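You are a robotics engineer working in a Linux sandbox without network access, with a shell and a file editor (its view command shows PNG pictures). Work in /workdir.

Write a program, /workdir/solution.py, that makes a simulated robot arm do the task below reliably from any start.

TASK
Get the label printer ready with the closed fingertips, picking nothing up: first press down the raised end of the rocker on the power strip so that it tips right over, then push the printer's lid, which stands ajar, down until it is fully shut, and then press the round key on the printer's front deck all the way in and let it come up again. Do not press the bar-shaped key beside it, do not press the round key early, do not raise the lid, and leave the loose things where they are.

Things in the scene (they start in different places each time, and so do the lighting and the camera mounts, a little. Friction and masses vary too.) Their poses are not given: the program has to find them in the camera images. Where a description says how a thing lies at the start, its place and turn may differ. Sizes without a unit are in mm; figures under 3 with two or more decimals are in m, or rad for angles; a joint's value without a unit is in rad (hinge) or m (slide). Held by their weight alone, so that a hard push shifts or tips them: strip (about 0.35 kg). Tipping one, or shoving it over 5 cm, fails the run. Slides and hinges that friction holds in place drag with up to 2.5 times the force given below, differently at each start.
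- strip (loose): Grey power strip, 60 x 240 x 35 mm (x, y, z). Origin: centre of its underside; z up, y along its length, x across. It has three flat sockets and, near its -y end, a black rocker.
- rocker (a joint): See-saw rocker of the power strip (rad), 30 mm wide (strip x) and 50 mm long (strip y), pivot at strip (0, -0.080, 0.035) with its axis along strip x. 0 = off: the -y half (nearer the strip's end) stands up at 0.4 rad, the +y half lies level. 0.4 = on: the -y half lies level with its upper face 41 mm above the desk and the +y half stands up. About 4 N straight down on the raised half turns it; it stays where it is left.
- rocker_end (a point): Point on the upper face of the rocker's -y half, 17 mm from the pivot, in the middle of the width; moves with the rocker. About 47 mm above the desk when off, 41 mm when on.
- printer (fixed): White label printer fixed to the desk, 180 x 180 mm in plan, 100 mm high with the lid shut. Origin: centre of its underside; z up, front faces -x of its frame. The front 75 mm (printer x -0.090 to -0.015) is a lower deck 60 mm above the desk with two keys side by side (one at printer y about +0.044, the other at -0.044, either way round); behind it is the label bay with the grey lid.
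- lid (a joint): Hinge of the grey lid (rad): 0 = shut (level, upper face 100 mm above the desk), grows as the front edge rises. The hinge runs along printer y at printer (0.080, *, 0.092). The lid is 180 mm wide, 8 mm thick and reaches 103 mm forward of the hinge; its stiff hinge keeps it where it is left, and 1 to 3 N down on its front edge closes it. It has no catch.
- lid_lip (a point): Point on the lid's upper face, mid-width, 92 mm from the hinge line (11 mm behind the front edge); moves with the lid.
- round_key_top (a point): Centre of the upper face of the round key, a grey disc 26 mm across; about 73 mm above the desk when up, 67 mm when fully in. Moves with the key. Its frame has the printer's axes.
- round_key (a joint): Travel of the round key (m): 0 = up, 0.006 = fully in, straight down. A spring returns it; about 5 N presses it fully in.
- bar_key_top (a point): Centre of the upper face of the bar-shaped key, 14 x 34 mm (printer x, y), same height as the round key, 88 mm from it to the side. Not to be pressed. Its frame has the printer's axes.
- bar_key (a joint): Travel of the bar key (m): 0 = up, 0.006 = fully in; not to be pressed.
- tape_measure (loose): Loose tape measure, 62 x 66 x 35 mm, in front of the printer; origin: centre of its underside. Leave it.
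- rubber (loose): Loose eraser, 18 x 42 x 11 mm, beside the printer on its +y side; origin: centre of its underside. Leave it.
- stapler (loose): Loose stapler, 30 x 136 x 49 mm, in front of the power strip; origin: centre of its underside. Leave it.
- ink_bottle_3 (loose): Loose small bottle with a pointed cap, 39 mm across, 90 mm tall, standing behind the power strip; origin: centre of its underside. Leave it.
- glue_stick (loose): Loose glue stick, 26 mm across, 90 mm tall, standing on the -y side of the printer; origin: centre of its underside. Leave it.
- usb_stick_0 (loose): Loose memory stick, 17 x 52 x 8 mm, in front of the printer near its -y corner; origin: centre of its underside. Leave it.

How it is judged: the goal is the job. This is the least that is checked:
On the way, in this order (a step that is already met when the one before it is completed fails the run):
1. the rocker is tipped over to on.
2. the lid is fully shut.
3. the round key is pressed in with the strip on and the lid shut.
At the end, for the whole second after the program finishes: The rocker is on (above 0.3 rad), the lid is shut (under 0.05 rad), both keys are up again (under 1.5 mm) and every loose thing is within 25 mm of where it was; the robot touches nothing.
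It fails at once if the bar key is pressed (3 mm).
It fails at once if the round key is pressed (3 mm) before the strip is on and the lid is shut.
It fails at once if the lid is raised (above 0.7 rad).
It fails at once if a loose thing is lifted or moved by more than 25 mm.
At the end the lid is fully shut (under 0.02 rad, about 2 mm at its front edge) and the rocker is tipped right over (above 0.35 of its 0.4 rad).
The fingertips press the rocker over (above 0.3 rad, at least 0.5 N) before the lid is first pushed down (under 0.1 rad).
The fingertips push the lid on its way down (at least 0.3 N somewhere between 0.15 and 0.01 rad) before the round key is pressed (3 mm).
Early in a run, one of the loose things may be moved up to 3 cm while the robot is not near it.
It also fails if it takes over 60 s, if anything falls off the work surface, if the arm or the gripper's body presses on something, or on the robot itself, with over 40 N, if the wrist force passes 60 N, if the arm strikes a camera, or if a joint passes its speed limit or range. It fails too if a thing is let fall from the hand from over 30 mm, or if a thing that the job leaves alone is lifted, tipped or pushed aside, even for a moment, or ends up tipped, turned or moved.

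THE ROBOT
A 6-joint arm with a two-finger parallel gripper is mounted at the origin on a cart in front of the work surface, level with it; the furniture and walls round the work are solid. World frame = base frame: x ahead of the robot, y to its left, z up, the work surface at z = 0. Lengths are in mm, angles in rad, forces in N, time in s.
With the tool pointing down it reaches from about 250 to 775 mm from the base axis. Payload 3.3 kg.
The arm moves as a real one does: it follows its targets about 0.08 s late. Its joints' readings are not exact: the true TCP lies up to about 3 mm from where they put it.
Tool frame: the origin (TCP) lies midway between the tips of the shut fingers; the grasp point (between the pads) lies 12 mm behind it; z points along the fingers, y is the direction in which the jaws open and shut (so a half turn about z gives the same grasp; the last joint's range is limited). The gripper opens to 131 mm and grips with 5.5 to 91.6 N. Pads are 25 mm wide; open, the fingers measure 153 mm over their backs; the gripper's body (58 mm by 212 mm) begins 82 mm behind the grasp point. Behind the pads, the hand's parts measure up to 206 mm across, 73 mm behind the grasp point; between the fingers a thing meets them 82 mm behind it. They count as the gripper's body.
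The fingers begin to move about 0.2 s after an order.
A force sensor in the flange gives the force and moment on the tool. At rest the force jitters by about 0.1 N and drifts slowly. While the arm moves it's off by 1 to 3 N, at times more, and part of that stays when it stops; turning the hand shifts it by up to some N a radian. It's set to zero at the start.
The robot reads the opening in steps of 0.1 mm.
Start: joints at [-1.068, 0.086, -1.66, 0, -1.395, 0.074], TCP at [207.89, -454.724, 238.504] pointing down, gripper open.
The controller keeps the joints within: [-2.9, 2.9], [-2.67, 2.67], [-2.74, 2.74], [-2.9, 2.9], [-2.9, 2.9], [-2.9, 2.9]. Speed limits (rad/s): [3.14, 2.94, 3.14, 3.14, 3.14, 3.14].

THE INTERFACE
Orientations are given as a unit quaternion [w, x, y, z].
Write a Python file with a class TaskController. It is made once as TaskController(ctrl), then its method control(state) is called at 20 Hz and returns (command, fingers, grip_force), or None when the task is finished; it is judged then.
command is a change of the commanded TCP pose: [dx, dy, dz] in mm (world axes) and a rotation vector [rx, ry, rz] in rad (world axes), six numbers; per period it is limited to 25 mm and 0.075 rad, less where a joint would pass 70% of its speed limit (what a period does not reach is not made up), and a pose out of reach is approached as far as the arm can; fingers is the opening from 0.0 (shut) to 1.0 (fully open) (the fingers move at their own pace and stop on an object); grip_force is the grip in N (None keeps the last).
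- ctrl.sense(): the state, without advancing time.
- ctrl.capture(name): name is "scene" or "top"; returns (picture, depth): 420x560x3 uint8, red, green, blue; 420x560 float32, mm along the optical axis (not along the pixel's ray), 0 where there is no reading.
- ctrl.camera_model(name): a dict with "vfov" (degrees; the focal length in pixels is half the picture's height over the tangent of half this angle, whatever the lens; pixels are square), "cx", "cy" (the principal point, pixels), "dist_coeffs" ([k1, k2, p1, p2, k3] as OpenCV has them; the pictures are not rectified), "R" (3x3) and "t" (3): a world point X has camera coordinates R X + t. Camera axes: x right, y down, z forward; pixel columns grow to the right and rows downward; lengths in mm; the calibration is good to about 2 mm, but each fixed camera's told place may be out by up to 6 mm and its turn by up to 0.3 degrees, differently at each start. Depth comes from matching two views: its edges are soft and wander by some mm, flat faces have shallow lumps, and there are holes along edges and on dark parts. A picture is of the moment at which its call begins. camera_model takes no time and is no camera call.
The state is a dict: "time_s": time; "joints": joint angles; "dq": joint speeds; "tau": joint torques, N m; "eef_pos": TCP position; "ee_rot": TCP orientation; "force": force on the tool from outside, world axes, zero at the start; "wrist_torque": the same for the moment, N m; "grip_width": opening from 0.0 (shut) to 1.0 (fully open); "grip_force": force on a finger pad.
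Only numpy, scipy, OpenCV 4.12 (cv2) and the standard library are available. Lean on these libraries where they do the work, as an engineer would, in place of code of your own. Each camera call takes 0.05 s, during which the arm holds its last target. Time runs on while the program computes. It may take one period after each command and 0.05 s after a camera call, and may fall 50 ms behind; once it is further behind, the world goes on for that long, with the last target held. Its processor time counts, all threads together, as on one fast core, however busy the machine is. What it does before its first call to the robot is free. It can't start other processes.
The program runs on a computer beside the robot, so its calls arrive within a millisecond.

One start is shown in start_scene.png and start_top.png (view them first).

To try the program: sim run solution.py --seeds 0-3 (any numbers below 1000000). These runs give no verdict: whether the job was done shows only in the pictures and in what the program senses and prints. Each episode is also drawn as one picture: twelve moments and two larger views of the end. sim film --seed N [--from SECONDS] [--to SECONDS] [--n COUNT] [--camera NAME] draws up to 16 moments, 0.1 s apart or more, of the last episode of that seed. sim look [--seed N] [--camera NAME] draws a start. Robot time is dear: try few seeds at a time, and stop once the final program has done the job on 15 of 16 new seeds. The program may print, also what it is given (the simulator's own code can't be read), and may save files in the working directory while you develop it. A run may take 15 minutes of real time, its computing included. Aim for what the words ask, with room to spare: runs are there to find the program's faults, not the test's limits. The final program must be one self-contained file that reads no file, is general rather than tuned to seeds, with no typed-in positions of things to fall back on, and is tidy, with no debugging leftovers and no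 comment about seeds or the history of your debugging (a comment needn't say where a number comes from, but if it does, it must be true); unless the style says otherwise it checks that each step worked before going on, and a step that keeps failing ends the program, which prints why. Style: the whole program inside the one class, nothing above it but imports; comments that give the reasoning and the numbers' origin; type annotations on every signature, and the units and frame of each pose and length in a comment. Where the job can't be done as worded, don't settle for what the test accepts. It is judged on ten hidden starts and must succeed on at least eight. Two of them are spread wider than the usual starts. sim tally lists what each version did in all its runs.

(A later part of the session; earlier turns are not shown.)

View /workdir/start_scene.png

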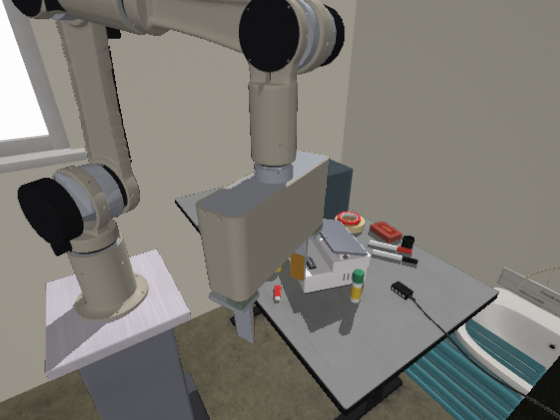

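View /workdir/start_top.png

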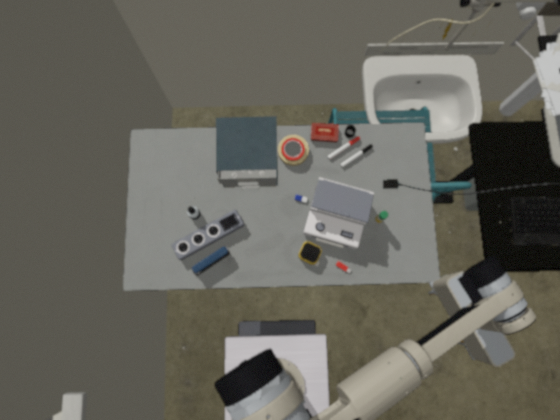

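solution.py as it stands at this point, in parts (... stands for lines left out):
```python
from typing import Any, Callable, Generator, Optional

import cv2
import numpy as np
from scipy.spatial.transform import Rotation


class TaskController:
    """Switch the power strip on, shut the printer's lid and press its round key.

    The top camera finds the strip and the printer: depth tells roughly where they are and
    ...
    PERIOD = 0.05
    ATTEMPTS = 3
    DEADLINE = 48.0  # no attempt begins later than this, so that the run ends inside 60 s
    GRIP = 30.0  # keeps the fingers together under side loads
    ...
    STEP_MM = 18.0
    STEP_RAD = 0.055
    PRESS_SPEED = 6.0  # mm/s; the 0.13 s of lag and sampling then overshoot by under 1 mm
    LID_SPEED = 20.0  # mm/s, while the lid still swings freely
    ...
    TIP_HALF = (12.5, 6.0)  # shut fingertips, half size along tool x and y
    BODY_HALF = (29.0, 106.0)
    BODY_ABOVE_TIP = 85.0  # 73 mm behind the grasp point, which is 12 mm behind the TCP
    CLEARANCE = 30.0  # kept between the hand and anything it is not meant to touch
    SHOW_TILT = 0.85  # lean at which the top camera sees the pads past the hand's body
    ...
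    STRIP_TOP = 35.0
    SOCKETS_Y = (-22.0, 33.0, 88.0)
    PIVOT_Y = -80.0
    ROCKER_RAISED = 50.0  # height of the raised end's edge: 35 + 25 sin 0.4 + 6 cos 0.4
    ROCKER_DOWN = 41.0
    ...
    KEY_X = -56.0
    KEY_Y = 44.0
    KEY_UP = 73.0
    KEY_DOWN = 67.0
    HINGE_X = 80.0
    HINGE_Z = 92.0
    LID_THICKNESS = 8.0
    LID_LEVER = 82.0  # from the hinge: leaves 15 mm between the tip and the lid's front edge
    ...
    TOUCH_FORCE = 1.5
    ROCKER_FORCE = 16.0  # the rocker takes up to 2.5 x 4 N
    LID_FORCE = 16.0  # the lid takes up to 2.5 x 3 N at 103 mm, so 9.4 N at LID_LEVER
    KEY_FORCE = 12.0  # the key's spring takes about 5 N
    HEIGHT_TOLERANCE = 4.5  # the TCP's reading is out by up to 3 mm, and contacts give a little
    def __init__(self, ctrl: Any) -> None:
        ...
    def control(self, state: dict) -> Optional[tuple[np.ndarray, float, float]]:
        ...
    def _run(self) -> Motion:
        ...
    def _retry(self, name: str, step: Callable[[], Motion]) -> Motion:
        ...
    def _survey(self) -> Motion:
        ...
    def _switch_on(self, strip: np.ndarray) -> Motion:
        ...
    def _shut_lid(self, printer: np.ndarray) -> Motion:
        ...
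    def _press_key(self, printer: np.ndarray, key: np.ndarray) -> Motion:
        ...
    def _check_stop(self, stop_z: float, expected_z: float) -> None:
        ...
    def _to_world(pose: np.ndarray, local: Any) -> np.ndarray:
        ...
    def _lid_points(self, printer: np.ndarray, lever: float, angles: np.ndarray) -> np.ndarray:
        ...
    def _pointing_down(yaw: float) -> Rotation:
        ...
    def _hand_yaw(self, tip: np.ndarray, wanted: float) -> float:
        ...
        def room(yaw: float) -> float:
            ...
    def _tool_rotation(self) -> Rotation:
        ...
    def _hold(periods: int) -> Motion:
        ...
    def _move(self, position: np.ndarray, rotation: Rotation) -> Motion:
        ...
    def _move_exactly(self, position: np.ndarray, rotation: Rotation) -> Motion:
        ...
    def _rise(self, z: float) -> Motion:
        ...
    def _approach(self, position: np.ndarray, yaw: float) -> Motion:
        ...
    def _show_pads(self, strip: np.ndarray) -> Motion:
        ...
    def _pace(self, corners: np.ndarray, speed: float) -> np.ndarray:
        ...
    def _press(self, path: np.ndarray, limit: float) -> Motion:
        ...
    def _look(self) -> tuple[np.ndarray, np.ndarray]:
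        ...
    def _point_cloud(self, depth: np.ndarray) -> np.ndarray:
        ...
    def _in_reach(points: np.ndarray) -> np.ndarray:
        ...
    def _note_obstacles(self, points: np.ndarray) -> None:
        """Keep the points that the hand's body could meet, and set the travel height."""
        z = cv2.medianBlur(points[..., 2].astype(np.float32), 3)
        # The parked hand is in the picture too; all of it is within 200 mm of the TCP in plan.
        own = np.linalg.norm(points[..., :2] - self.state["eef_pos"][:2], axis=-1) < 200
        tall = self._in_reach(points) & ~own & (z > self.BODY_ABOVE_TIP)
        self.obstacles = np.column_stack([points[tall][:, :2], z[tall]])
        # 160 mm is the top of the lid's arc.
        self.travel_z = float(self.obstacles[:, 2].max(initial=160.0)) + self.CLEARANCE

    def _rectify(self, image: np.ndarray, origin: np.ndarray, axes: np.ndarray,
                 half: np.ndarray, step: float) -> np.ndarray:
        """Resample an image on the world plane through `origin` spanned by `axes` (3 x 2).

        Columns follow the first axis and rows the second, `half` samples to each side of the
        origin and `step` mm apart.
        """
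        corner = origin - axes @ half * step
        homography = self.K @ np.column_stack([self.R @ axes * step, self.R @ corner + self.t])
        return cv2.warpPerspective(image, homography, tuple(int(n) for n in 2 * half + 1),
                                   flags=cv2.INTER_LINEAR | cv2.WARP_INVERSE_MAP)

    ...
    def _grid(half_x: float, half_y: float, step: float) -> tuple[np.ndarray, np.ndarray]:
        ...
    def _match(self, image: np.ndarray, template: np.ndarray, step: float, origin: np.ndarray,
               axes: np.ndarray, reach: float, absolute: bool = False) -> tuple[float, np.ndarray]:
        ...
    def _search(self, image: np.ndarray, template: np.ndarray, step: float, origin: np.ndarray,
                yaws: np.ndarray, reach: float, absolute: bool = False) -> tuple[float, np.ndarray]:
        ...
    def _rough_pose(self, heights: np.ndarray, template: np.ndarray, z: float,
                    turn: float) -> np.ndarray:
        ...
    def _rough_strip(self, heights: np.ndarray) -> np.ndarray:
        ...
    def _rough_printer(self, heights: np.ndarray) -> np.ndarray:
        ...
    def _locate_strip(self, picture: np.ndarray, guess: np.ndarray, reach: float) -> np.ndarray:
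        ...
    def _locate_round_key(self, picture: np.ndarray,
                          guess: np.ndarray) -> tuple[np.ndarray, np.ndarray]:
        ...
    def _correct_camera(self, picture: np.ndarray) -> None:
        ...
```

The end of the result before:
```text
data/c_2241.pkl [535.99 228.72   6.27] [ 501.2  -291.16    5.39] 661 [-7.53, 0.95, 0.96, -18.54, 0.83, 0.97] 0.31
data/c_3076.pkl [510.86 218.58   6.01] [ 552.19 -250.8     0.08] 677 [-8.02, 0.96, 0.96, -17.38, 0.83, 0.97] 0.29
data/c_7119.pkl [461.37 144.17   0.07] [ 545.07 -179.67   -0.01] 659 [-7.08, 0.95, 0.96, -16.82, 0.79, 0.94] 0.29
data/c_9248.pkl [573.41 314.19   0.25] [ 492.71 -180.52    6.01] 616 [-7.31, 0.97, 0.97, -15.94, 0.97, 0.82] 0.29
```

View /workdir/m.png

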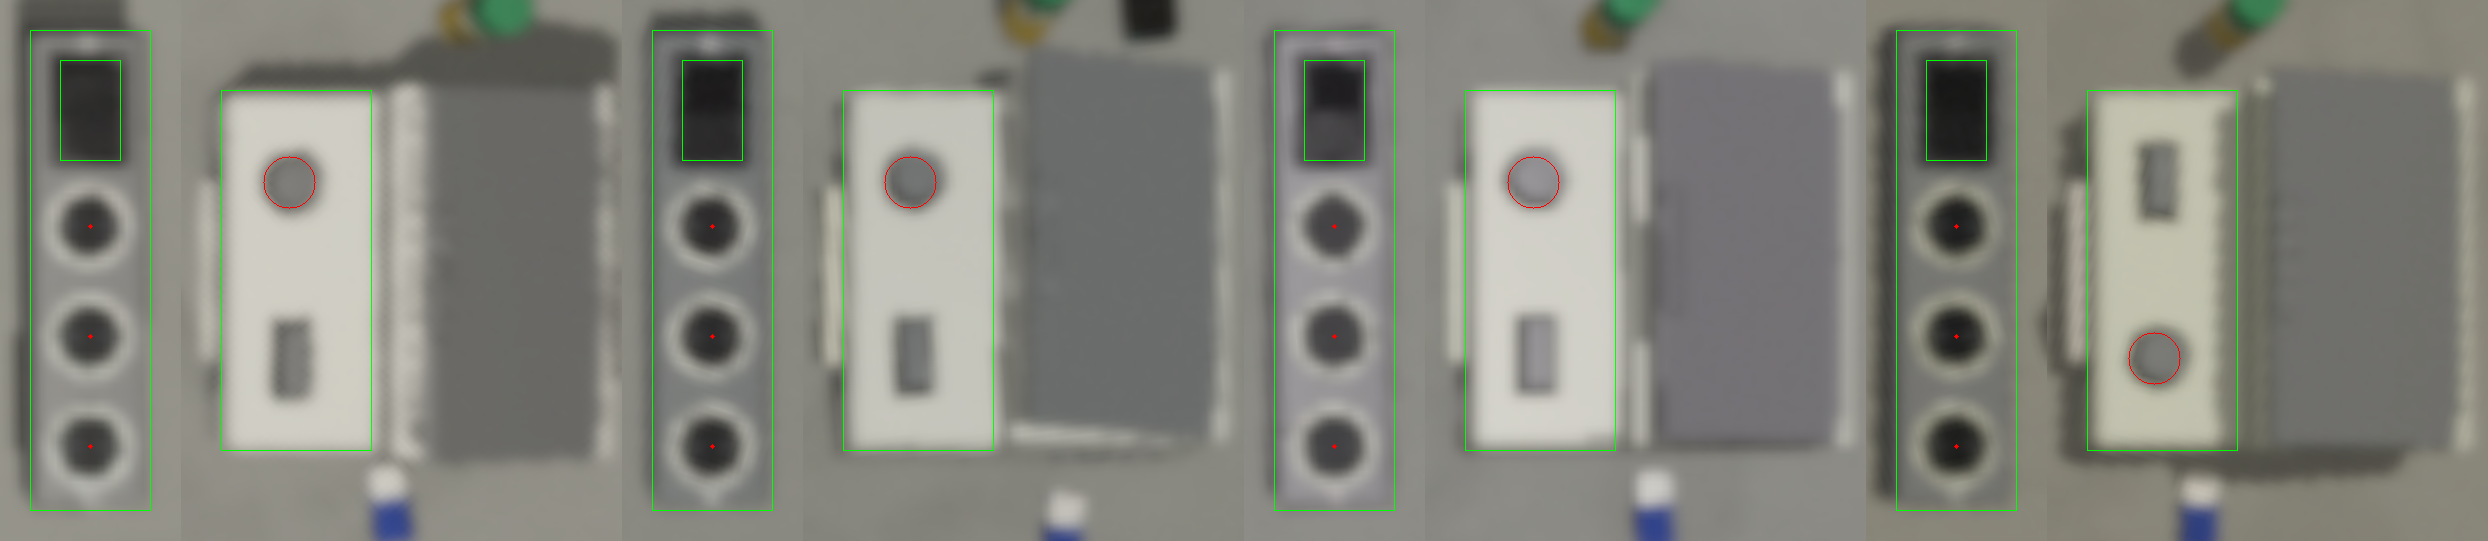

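```bash
cd /workdir; cat > t.py <<'E'
exec(open('off.py').read().split('rows=[]')[0])
im=[]
for f in sorted(glob.glob('data/c_*')):
    d=pickle.load(open(f,'rb'));c=T(Fake(d['m'],d['top']));c.state=d['st']
    pic,dep=c._look();P=c._point_cloud(dep);c._note_obstacles(P)
    o=c.obstacles;print(len(o),(o[:,2]>205).sum(),o[o[:,2]>205][::8][:8].round().tolist())
    z=P[...,2];k=c._in_reach(P)&(z>205);pic[k]=(255,0,0);im.append(np.hstack([pic[...,::-1].clip(0,255).astype(np.uint8),col(z,-20,700)]))
cv2.imwrite('m.png',np.vstack(im[:2]))
E
python3 t.py
```

View /workdir/m.png

```text
24999 16883 [[690.0, 542.0, 630.0], [687.0, 541.0, 629.0], [688.0, 540.0, 623.0], [686.0, 540.0, 623.0], [682.0, 540.0, 626.0], [677.0, 540.0, 631.0], [690.0, 541.0, 606.0], [683.0, 540.0, 617.0]]
26497 17836 [[696.0, 537.0, 647.0], [694.0, 538.0, 640.0], [694.0, 541.0, 632.0], [689.0, 540.0, 634.0], [691.0, 540.0, 624.0], [693.0, 541.0, 618.0], [691.0, 542.0, 618.0], [688.0, 542.0, 621.0]]
25926 17557 [[694.0, 540.0, 629.0], [691.0, 540.0, 623.0], [684.0, 540.0, 627.0], [682.0, 539.0, 627.0], [693.0, 539.0, 606.0], [684.0, 538.0, 618.0], [696.0, 537.0, 596.0], [685.0, 537.0, 613.0]]
23981 15410 [[690.0, 545.0, 586.0], [689.0, 546.0, 577.0], [681.0, 545.0, 583.0], [679.0, 545.0, 583.0], [675.0, 545.0, 586.0], [688.0, 546.0, 561.0], [682.0, 545.0, 567.0], [674.0, 545.0, 579.0]]
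```

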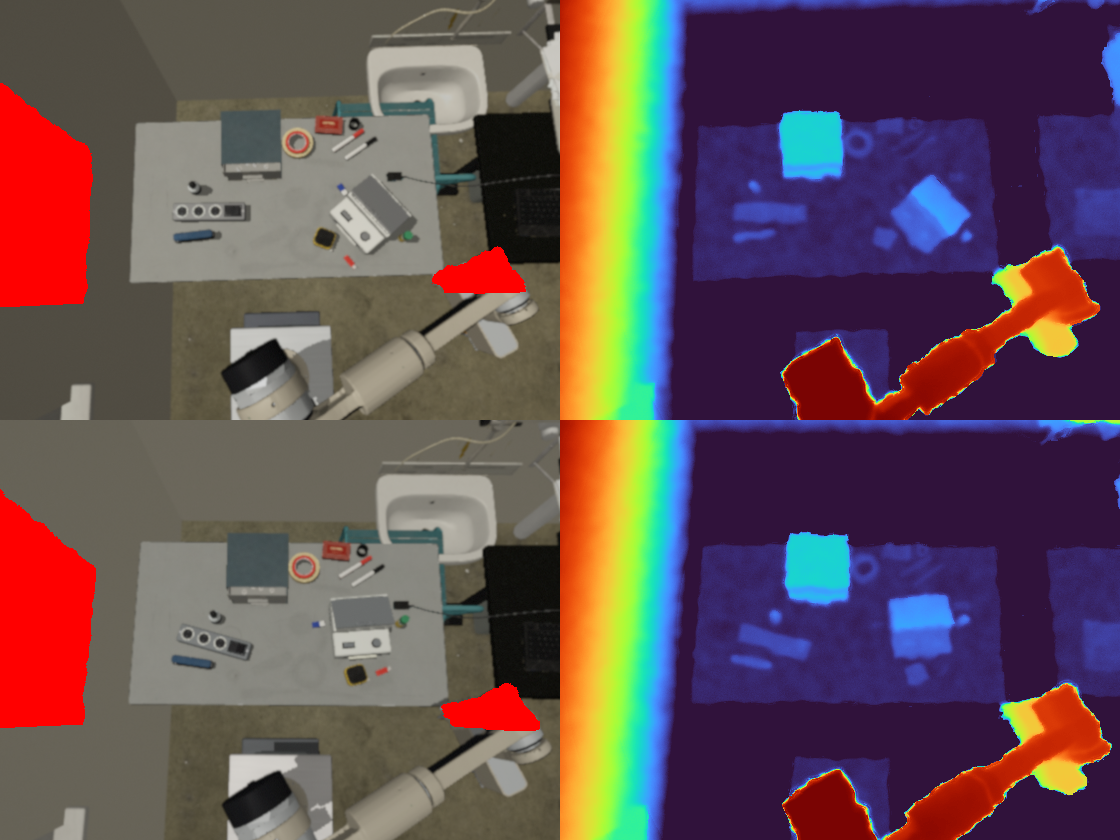

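```bash
cd /workdir; python3 - <<'E'
s=open('solution.py').read()
old=s[s.index("        # The parked hand is in the picture too"):s.index("    def _rectify")]
new='''        tall = z > self.BODY_ABOVE_TIP
        # The parked hand is in the picture too; all of it is within 200 mm of the TCP in plan.
        own = np.linalg.norm(points[..., :2] - self.state["eef_pos"][:2], axis=-1) < 200
        near = tall & self._in_reach(points) & ~own
        self.obstacles = np.column_stack([points[near][:, :2], z[near]])
        # What runs out of the picture is a wall, which the hand has no need to pass over.
        border = np.pad(np.zeros((418, 558), bool), 1, constant_values=True)
        walls = ndimage.binary_propagation(border & tall, mask=tall)
        # 160 mm is the top of the lid's arc.
        self.travel_z = float(z[near & ~walls].max(initial=160.0)) + self.CLEARANCE

'''
s=s.replace(old,new).replace("from scipy.spatial","from scipy import ndimage\nfrom scipy.spatial")
open('solution.py','w').write(s)
E
cat > hooks.py <<'E'

import pickle as _pk
np.set_printoptions(suppress=True,precision=2,linewidth=170)
_B=TaskController
class TaskController(_B):
    def __init__(s,c):
        super().__init__(c);s.log=[];s.tag='';s.key=int(abs(s.t[0])*1000);s.looks=[];s.t0=s.t.copy();s.R0=s.R.copy();s.sc=[]
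    def control(s,st):
        s.log.append((s.tag,st['time_s'],*st['eef_pos'],*st['force'],*st['joints']))
        r=super().control(st)
        if r is None:
            pic,dep=s._look()
            try: s._locate_strip(pic,s.last,55.)
            except RuntimeError as e: print(e)
            J=np.array([l[8:] for l in s.log]);print('joints',J.min(0),J.max(0),'travel',round(s.travel_z),'key',s.key)
            _pk.dump(dict(log=s.log,looks=s.looks,m=s.ctrl.camera_model('top')),open(f'/workdir/data/r_{s.key}.pkl','wb'))
        return r
    def _look(s):
        r=super()._look();s.looks.append((r[0].astype(np.float16),r[1],s.state));return r
    def _search(s,*a,**k):
        r=super()._search(*a,**k);s.sc.append(round(r[0],2));return r
    def _match(s,*a,**k):
        r=super()._match(*a,**k);s.lm=(r,a);return r
    def _locate_strip(s,*a):
        s.sc=[];r=super()._locate_strip(*a);s.last=r
        print(f"t={s.state['time_s']:.1f} strip",r,'rocker',s._to_world(r,(0,-80,0))[:2],s.sc);return r
    def _locate_round_key(s,*a):
        s.sc=[];r=super()._locate_round_key(*a);print('printer',*r,s.sc);return r
    def _correct_camera(s,p):
        try: super()._correct_camera(p)
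        finally:
            (sc,seen),a=s.lm;print('pads',round(sc,2),'across/along',a[4].T@(seen-a[3]))
    def _hand_yaw(s,tip,w):
        r=super()._hand_yaw(tip,w);d=round(np.degrees((r-w+np.pi/2)%np.pi-np.pi/2))
        if d: print('yaw off',d)
        return r
    def _press(s,path,lim):
        s.n=getattr(s,'n',0)+1;s.tag=f'p{s.n}'
        try: r=yield from super()._press(path,lim)
        finally:
            L=np.array([l[1:8] for l in s.log if l[0]==s.tag]);s.tag=''
            F=L[:,4:7]-L[:4,4:7].mean(0)
            print(f't={L[-1,0]:.1f} press peak',F[np.argmax(F[:,2])],end=' ')
        print(np.array(r));return r
E
cat > mk.sh <<'E'
cat solution.py hooks.py > dev.py
E
sh mk.sh; python3 off.py; sim run dev.py --seeds 1
```

```text
data/c_2241.pkl [535.99 228.72   6.27] [ 501.2  -291.16    5.39] 223 [-7.53, 0.95, 0.96, -18.54, 0.83, 0.97] 0.35
data/c_3076.pkl [510.86 218.58   6.01] [ 552.19 -250.8     0.08] 225 [-8.02, 0.96, 0.96, -17.38, 0.83, 0.97] 0.35
data/c_7119.pkl [461.37 144.17   0.07] [ 545.07 -179.67   -0.01] 224 [-7.08, 0.95, 0.96, -16.82, 0.79, 0.94] 0.35
data/c_9248.pkl [573.41 314.19   0.25] [ 492.71 -180.52    6.01] 227 [-7.31, 0.97, 0.97, -15.94, 0.97, 0.82] 0.35
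seed 1: ran (33.14 s, 0.29 s of it while the program computed)
  peaks (forces smoothed over 0.04 s; joint_speed as a share of its limit): {'wrist_N': 29.11, 'joint_speed': 0.31}
  printed:
    t=0.1 strip [573.41 314.19   0.25] rocker [593.45 236.74] [0.97, 0.97]
    printer [ 492.71 -180.52    6.01] [ 450.76 -122.97   73.  ] [0.97, 0.82]
    pads 0.97 across/along [2. 7.]
    t=3.9 strip [577.1  307.91   0.25] rocker [597.13 230.46] [0.97, 0.97]
    yaw off -80
    t=12.1 press peak [-2.65 -3.96 19.23] [49.92 40.65]
    printer [ 496.44 -185.73    6.01] [ 454.49 -128.18   73.  ] [0.96, 0.82]
    t=22.0 press peak [-4.32  3.49 17.89] [114.79  99.31]
    yaw off 90
    t=30.5 press peak [-3.63  2.49 16.06] [71.73 66.13]
    Done: the strip is on, the lid is shut and the round key was pressed.
    t=31.6 strip [576.36 310.82   0.26] rocker [597.07 233.55] [0.97, 0.97]
    joints [-1.07  0.02 -1.95 -0.   -1.65  0.07] [ 0.39  0.59 -1.25  0.81 -1.01  1.57] travel 227 key 9248
seed 1 drawn, picture: /workdir/pics/film_6_1.png
1 run
```

View /workdir/pics/film_6_1.png

```bash
cd /workdir; cat > tr.py <<'E'
import sys,pickle,numpy as np
np.set_printoptions(suppress=True,precision=2,linewidth=170)
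d=pickle.load(open(f'data/r_{sys.argv[1]}.pkl','rb'))
for t in sys.argv[2:]:
    L=np.array([l[1:8] for l in d['log'] if l[0]==t]);L[:,4:]-=L[:4,4:].mean(0)
    print(t);print(np.vstack([L[:-62:5],L[-62:]]))
E
python3 tr.py 9248 p1 p2 p3
```

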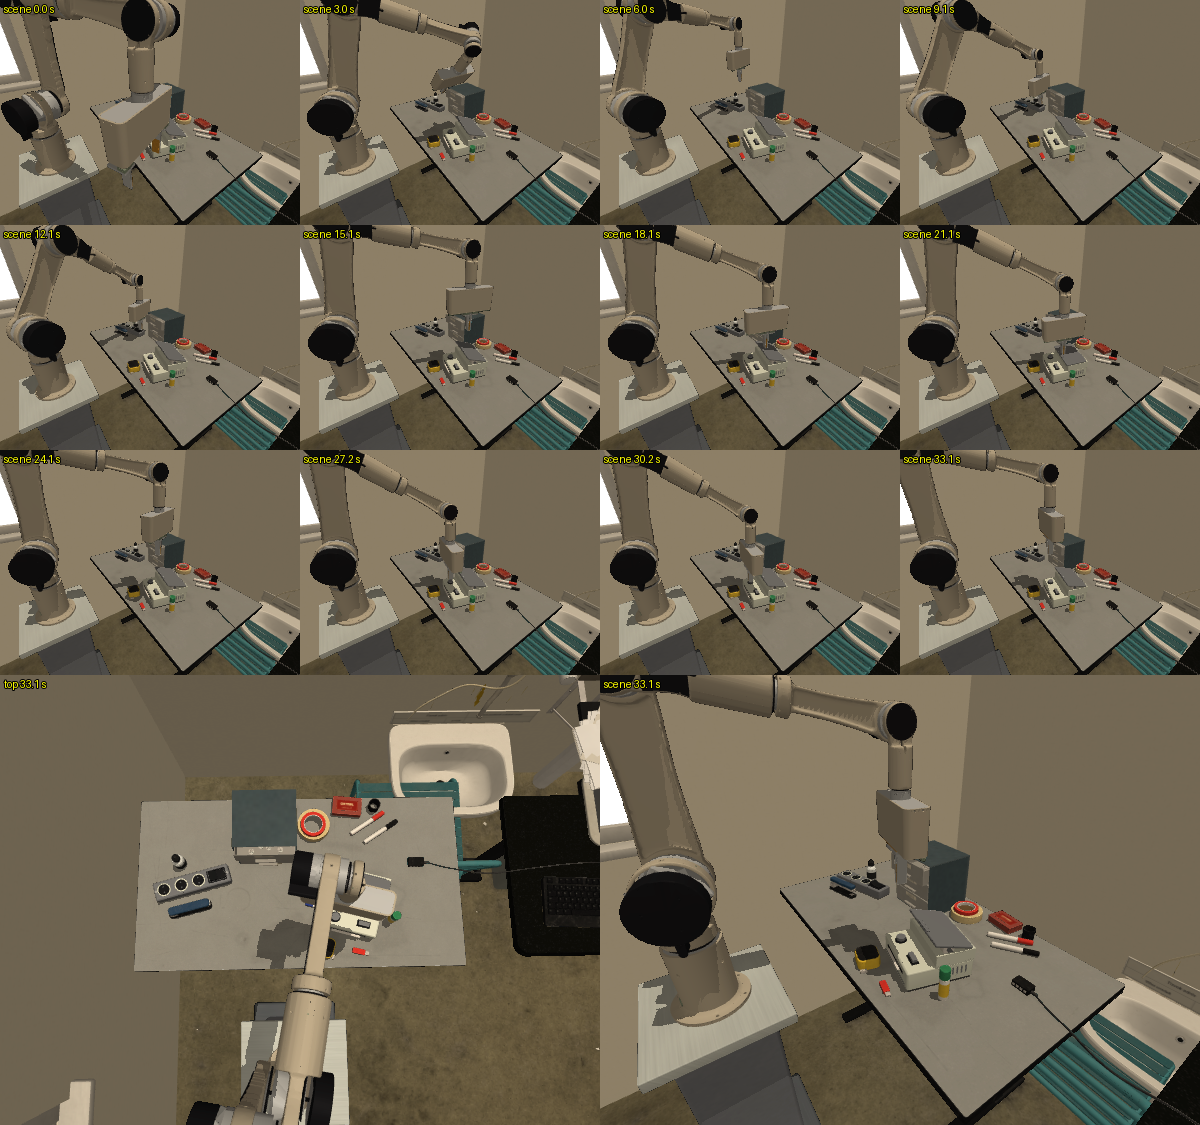

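```text
p1
[[  7.79 603.27 206.84  58.19  -0.13  -0.13   0.03]
 [  8.04 603.2  206.98  58.18  -0.01  -0.27   0.14]
 [  8.29 602.77 207.52  57.64  -0.34   0.22   0.31]
 [  8.54 603.26 208.14  57.19  -0.31   0.22  -0.  ]
 [  8.79 602.7  208.1   54.07   0.08   0.46  -0.09]
 [  9.04 602.59 208.04  52.09  -0.1    0.05  -0.18]
 [  9.09 602.57 208.04  51.75  -0.1   -0.    -0.08]
 [  9.14 602.57 208.04  51.44   0.01   0.16   0.32]
 [  9.19 602.59 208.04  51.14   0.06  -0.02   0.43]
 [  9.24 602.57 208.04  50.81  -0.04   0.27   0.24]
 [  9.29 602.58 208.03  50.52  -0.23   0.76   0.15]
 [  9.34 602.57 208.05  50.21  -0.35   0.11   0.18]
 [  9.39 602.55 208.04  49.92  -0.31   0.27   0.23]
 [  9.44 602.58 208.05  49.71  -0.59   0.1    2.17]
 [  9.49 602.62 208.07  49.6   -0.83   0.07   3.34]
 [  9.54 602.65 208.07  49.54  -1.14  -0.12   4.76]
 [  9.59 602.69 208.05  49.44  -1.76  -0.33   6.86]
 [  9.64 602.7  208.06  49.33  -1.75  -1.27   7.49]
 [  9.69 602.77 208.08  49.19  -0.85  -1.58   8.1 ]
 [  9.74 602.95 208.14  49.07  -0.71  -2.11   8.9 ]
 [  9.79 603.07 208.18  48.9   -0.64  -2.55   8.73]
 [  9.84 603.18 208.22  48.69  -0.4   -2.48   8.81]
 [  9.89 603.28 208.27  48.48   0.01  -2.61   8.46]
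 [  9.94 603.35 208.29  48.25  -0.17  -2.41   8.19]
 [  9.99 603.4  208.3   47.99  -0.15  -2.56   7.87]
 [ 10.04 603.41 208.31  47.71   0.59  -2.74   8.19]
 [ 10.09 603.42 208.31  47.43   0.7   -2.34   7.99]
 [ 10.14 603.44 208.31  47.15   0.72  -2.7    8.16]
 [ 10.19 603.43 208.33  46.87   0.82  -2.03   8.02]
 [ 10.24 603.41 208.32  46.56   0.79  -2.37   7.94]
 [ 10.29 603.39 208.31  46.28   1.17  -2.52   7.63]
 [ 10.34 603.39 208.3   45.98   1.01  -2.37   7.52]
 [ 10.39 603.36 208.28  45.7    0.68  -2.3    7.38]
 [ 10.44 603.35 208.29  45.42   0.88  -2.25   7.93]
 [ 10.49 603.33 208.27  45.12   0.85  -2.14   7.35]
 [ 10.54 603.31 208.27  44.84   0.65  -2.13   7.18]
 [ 10.59 603.3  208.27  44.55   0.84  -1.97   7.05]
 [ 10.64 603.28 208.27  44.27   0.84  -2.23   6.95]
 [ 10.69 603.3  208.16  43.97   0.7   -2.04   6.84]
 [ 10.74 603.35 208.02  43.69   0.95  -1.64   6.79]
 [ 10.79 603.37 207.88  43.37   0.75  -1.52   6.92]
 [ 10.84 603.4  207.76  43.11   0.69  -1.44   6.79]
 [ 10.89 603.43 207.67  42.83   0.85  -1.22   6.6 ]
 [ 10.94 603.45 207.55  42.52   0.83  -1.2    6.88]
 [ 10.99 603.49 207.47  42.26   1.17  -1.83   6.61]
 [ 11.04 603.5  207.39  41.98   0.75  -2.2    6.85]
 [ 11.09 603.5  207.35  41.68   0.67  -2.1    6.76]
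 [ 11.14 603.48 207.32  41.38   0.91  -1.86   6.57]
 [ 11.19 603.5  207.34  41.1    0.59  -1.96   7.53]
 [ 11.24 603.5  207.32  40.86   0.32  -2.32   8.27]
 [ 11.29 603.52 207.3   40.76  -0.1   -2.83  12.57]
 [ 11.34 603.53 207.32  40.74  -1.22  -3.05  13.3 ]
 [ 11.39 603.54 207.32  40.71  -1.41  -3.29  14.95]
 [ 11.44 603.56 207.34  40.68  -2.2   -3.91  17.32]
 [ 11.49 603.58 207.33  40.65  -2.68  -3.92  18.89]
 [ 11.54 603.57 207.34  40.63  -2.91  -3.81  19.13]
 [ 11.59 603.57 207.32  40.63  -2.9   -4.19  19.15]
 [ 11.64 603.57 207.32  40.64  -2.66  -3.95  19.12]
 [ 11.69 603.58 207.32  40.65  -2.88  -3.96  19.13]
 [ 11.74 603.58 207.31  40.63  -2.65  -3.96  19.23]
 [ 11.79 603.58 207.33  40.65  -2.81  -4.09  19.06]
 [ 11.84 603.53 207.3   40.74   0.12  -3.31  12.74]
 [ 11.89 602.69 207.04  41.44   0.65   0.82   0.05]
 [ 11.94 600.92 206.32  43.01   0.26  -0.5    0.08]
 [ 11.99 600.01 205.83  45.14   0.04  -0.75  -0.06]
 [ 12.04 600.52 205.65  47.05   0.45   0.08   0.09]
 [ 12.09 601.38 205.52  48.42   0.52   0.21  -0.39]
 [ 12.14 601.98 205.25  49.27  -0.03   0.49  -0.35]]
p2
[[  16.59  523.16 -192.29  155.79   -0.13   -0.01   -0.15]
 [  16.84  522.88 -192.2   155.68    0.31   -0.01   -0.15]
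 [  17.09  518.85 -191.    152.22    0.07   -0.04   -0.22]
 [  17.34  515.61 -190.04  148.73    0.13   -0.34   -1.11]
 [  17.59  512.45 -189.13  144.94    0.25    0.44   -0.05]
 [  17.84  509.53 -188.27  140.98    0.3     0.64    0.22]
 [  18.09  506.85 -187.48  136.86    0.58   -0.33    0.12]
 [  18.34  504.44 -186.6   132.53    0.46    0.21    0.32]
 [  18.59  502.45 -186.    128.31    0.1     0.28    1.99]
 [  18.84  500.63 -185.48  123.78    0.85   -0.38    2.02]
 [  18.99  499.69 -185.21  121.16    1.47   -0.92    1.68]
 [  19.04  499.41 -185.12  120.32    1.47   -1.48    1.44]
 [  19.09  499.13 -185.04  119.47    1.83   -1.52    1.45]
 [  19.14  498.87 -184.95  118.65    1.97   -1.73    1.48]
 [  19.19  498.62 -184.89  117.87    1.95   -1.39    1.56]
 [  19.24  498.35 -184.81  117.09    2.37   -0.92    1.8 ]
 [  19.29  498.1  -184.74  116.31    2.53   -0.85    1.11]
 [  19.34  497.88 -184.68  115.54    2.2    -0.83    1.3 ]
 [  19.39  497.68 -184.62  114.79    2.69   -1.46    1.2 ]
 [  19.44  497.49 -184.55  113.95    2.28   -1.16    1.59]
 [  19.49  497.22 -184.48  112.87    2.11   -1.28    2.  ]
 [  19.54  496.9  -184.37  111.58    1.74   -1.75    1.61]
 [  19.59  496.56 -184.3   110.26    1.8    -1.15    1.6 ]
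 [  19.64  496.18 -184.16  109.01    1.35   -1.06    1.91]
 [  19.69  495.86 -184.08  108.11    1.34   -0.87    1.91]
 [  19.74  495.73 -184.03  107.6     1.46   -0.87    1.71]
 [  19.79  495.68 -184.02  107.29    1.49   -0.7     1.55]
 [  19.84  495.66 -184.01  107.04    1.07   -0.74    1.85]
 [  19.89  495.61 -184.    106.74    0.96   -0.21    1.62]
 [  19.94  495.56 -183.99  106.43    0.92   -0.45    1.78]
 [  19.99  495.51 -183.97  106.09    0.77   -0.58    1.85]
 [  20.04  495.46 -183.96  105.79    0.43   -0.44    2.05]
 [  20.09  495.42 -183.94  105.46    0.69   -0.27    1.59]
 [  20.14  495.37 -183.93  105.15    0.43   -0.3     1.98]
 [  20.19  495.32 -183.92  104.85    0.37   -0.16    1.93]
 [  20.24  495.28 -183.91  104.53    0.38   -0.34    1.84]
 [  20.29  495.24 -183.89  104.23    0.45   -0.14    1.68]
 [  20.34  495.22 -183.89  103.94    0.48   -0.15    1.79]
 [  20.39  495.17 -183.87  103.64    0.62   -0.3     2.09]
 [  20.44  495.14 -183.86  103.36    0.72   -0.02    1.64]
 [  20.49  495.09 -183.87  103.05    0.48   -0.27    1.82]
 [  20.54  495.07 -183.84  102.76    0.48   -0.19    2.27]
 [  20.59  495.03 -183.83  102.45    0.35   -0.58    2.25]
 [  20.64  494.99 -183.83  102.13    0.16   -0.18    2.12]
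 [  20.69  494.96 -183.83  101.82    0.21   -0.16    2.39]
 [  20.74  494.92 -183.83  101.51    0.15    0.33    2.4 ]
 [  20.79  494.89 -183.84  101.22    0.14    0.77    2.65]
 [  20.84  494.86 -183.83  100.91    0.18    0.48    2.34]
 [  20.89  494.83 -183.81  100.62   -0.1     0.41    1.93]
 [  20.94  494.81 -183.81  100.33    0.08    0.91    1.93]
 [  20.99  494.79 -183.81  100.04    0.3     1.01    1.92]
 [  21.04  494.74 -183.81   99.73   -0.2     0.98    2.45]
 [  21.09  494.73 -183.8    99.49   -0.51    1.42    6.35]
 [  21.14  494.72 -183.8    99.45   -1.19    1.6     8.42]
 [  21.19  494.74 -183.8    99.45   -1.98    2.15    8.86]
 [  21.24  494.75 -183.81   99.43   -2.25    2.22   11.69]
 [  21.29  494.74 -183.81   99.36   -3.02    2.77   14.31]
 [  21.34  494.77 -183.81   99.34   -4.01    3.08   15.51]
 [  21.39  494.74 -183.81   99.3    -4.43    3.2    17.46]
 [  21.44  494.75 -183.81   99.31   -4.68    3.35   17.69]
 [  21.49  494.76 -183.82   99.31   -4.55    3.34   17.64]
 [  21.54  494.75 -183.82   99.31   -4.41    3.27   17.72]
 [  21.59  494.75 -183.81   99.31   -4.32    3.35   17.8 ]
 [  21.64  494.76 -183.82   99.32   -4.32    3.49   17.89]
 [  21.69  494.74 -183.81   99.3    -4.55    3.61   17.81]
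 [  21.74  494.68 -183.79   99.37    1.34    0.9    10.  ]
 [  21.79  493.91 -183.58  100.22    4.44   -0.6    -4.27]
 [  21.84  494.09 -183.67  102.46    7.21   -1.44   -4.63]
 [  21.89  494.48 -183.77  105.15    5.86   -1.88   -4.01]
 [  21.94  494.74 -183.85  106.64    5.75   -1.24   -4.32]
 [  21.99  494.78 -183.87  106.93    5.85   -1.27   -5.  ]
 [  22.04  494.79 -183.88  106.93    6.08   -1.11   -5.24]]
p3
[[  27.04  455.02 -128.43   80.99   -0.      0.07    0.17]
 [  27.29  455.3  -128.56   80.93    0.12   -0.02   -0.21]
 [  27.49  455.17 -128.55   80.05   -0.28   -0.08   -0.08]
 [  27.54  455.49 -128.6    79.83    0.43   -0.04    0.07]
 [  27.59  455.73 -128.66   79.65    0.03   -0.07    0.02]
 [  27.64  455.93 -128.69   79.46    0.17   -0.01   -0.24]
 [  27.69  456.13 -128.73   79.26   -0.01   -0.03    0.36]
 [  27.74  456.31 -128.78   79.08   -0.24   -0.1     0.59]
 [  27.79  456.49 -128.81   78.89   -0.08    0.03    0.56]
 [  27.84  456.66 -128.84   78.7    -0.04    0.15    0.31]
 [  27.89  456.82 -128.87   78.48    0.01    0.23    0.17]
 [  27.94  456.9  -128.88   78.23    0.2     0.27    0.36]
 [  27.99  456.71 -128.84   77.78    0.27    0.26    0.25]
 [  28.04  456.35 -128.78   77.23    0.36    0.06    0.22]
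 [  28.09  456.01 -128.7    76.69    0.43    0.02    0.35]
 [  28.14  455.76 -128.72   76.22    0.52   -0.05    0.36]
 [  28.19  455.56 -128.8    75.8     0.3     0.16    0.1 ]
 [  28.24  455.44 -128.89   75.42    0.43   -0.12    0.17]
 [  28.29  455.37 -128.94   75.09    0.61   -0.49    0.26]
 [  28.34  455.32 -128.98   74.75    0.7    -0.23    0.06]
 [  28.39  455.28 -129.     74.44    0.58   -0.58    0.35]
 [  28.44  455.22 -129.02   74.11    0.47   -0.44    0.21]
 [  28.49  455.21 -129.03   73.79    0.49   -0.46    0.48]
 [  28.54  455.2  -129.03   73.49    0.23   -0.78    0.32]
 [  28.59  455.18 -129.03   73.17    0.21   -0.26    0.4 ]
 [  28.64  455.15 -129.01   72.86    0.36   -0.66    0.12]
 [  28.69  455.16 -129.02   72.56    0.07   -0.27    0.28]
 [  28.74  455.14 -129.03   72.28   -0.08    0.14    1.03]
 [  28.79  455.15 -129.05   72.01    0.27    0.68    1.36]
 [  28.84  455.16 -129.05   71.73    0.03    0.7     1.41]
 [  28.89  455.15 -129.05   71.43    0.04    0.84    1.67]
 [  28.94  455.15 -129.04   71.14    0.06    0.88    1.78]
 [  28.99  455.15 -129.04   70.82    0.04    1.01    1.87]
 [  29.04  455.17 -129.05   70.54    0.12    1.06    2.07]
 [  29.09  455.14 -129.05   70.23    0.09    1.04    2.18]
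 [  29.14  455.15 -129.05   69.93    0.      1.18    2.35]
 [  29.19  455.15 -129.05   69.63   -0.21    1.25    2.5 ]
 [  29.24  455.15 -129.06   69.33   -0.28    1.51    2.61]
 [  29.29  455.14 -129.05   69.02   -0.66    0.9     3.09]
 [  29.34  455.15 -129.06   68.74   -0.79    0.89    3.22]
 [  29.39  455.15 -129.05   68.42   -0.45    1.25    3.75]
 [  29.44  455.16 -129.05   68.14   -0.66    1.14    3.62]
 [  29.49  455.16 -129.04   67.83   -0.59    1.05    3.95]
 [  29.54  455.15 -129.04   67.53   -0.47    1.06    4.24]
 [  29.59  455.15 -129.06   67.23   -0.22    0.98    4.42]
 [  29.64  455.14 -129.04   66.92   -0.6     1.09    4.53]
 [  29.69  455.16 -129.06   66.64   -0.63    1.2     4.57]
 [  29.74  455.17 -129.03   66.38   -1.44    1.46    8.05]
 [  29.79  455.16 -129.06   66.26   -2.02    1.89   11.66]
 [  29.84  455.19 -129.06   66.21   -2.97    1.88   13.63]
 [  29.89  455.19 -129.06   66.15   -3.37    2.22   15.62]
 [  29.94  455.18 -129.07   66.13   -3.63    2.49   16.06]
 [  29.99  455.19 -129.05   66.13   -3.69    2.51   15.93]
 [  30.04  455.18 -129.05   66.13   -3.43    2.46   15.96]
 [  30.09  455.19 -129.06   66.13   -3.68    2.48   15.99]
 [  30.14  455.19 -129.05   66.14   -3.76    2.41   15.93]
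 [  30.19  455.19 -129.05   66.13   -3.72    2.31   15.96]
 [  30.24  455.1  -129.05   66.41    2.82    0.96    7.04]
 [  30.29  454.65 -128.98   67.95    3.65   -0.84    3.33]
 [  30.34  453.58 -128.82   70.8     2.21   -0.55    1.32]
 [  30.39  452.91 -128.7    73.69   -0.2     0.83    0.34]
 [  30.44  453.16 -128.75   75.55    0.93    0.12    0.65]
 [  30.49  453.66 -128.83   76.47    0.74    0.21   -0.55]
 [  30.54  453.85 -128.89   76.88    0.32    0.     -0.2 ]]
```

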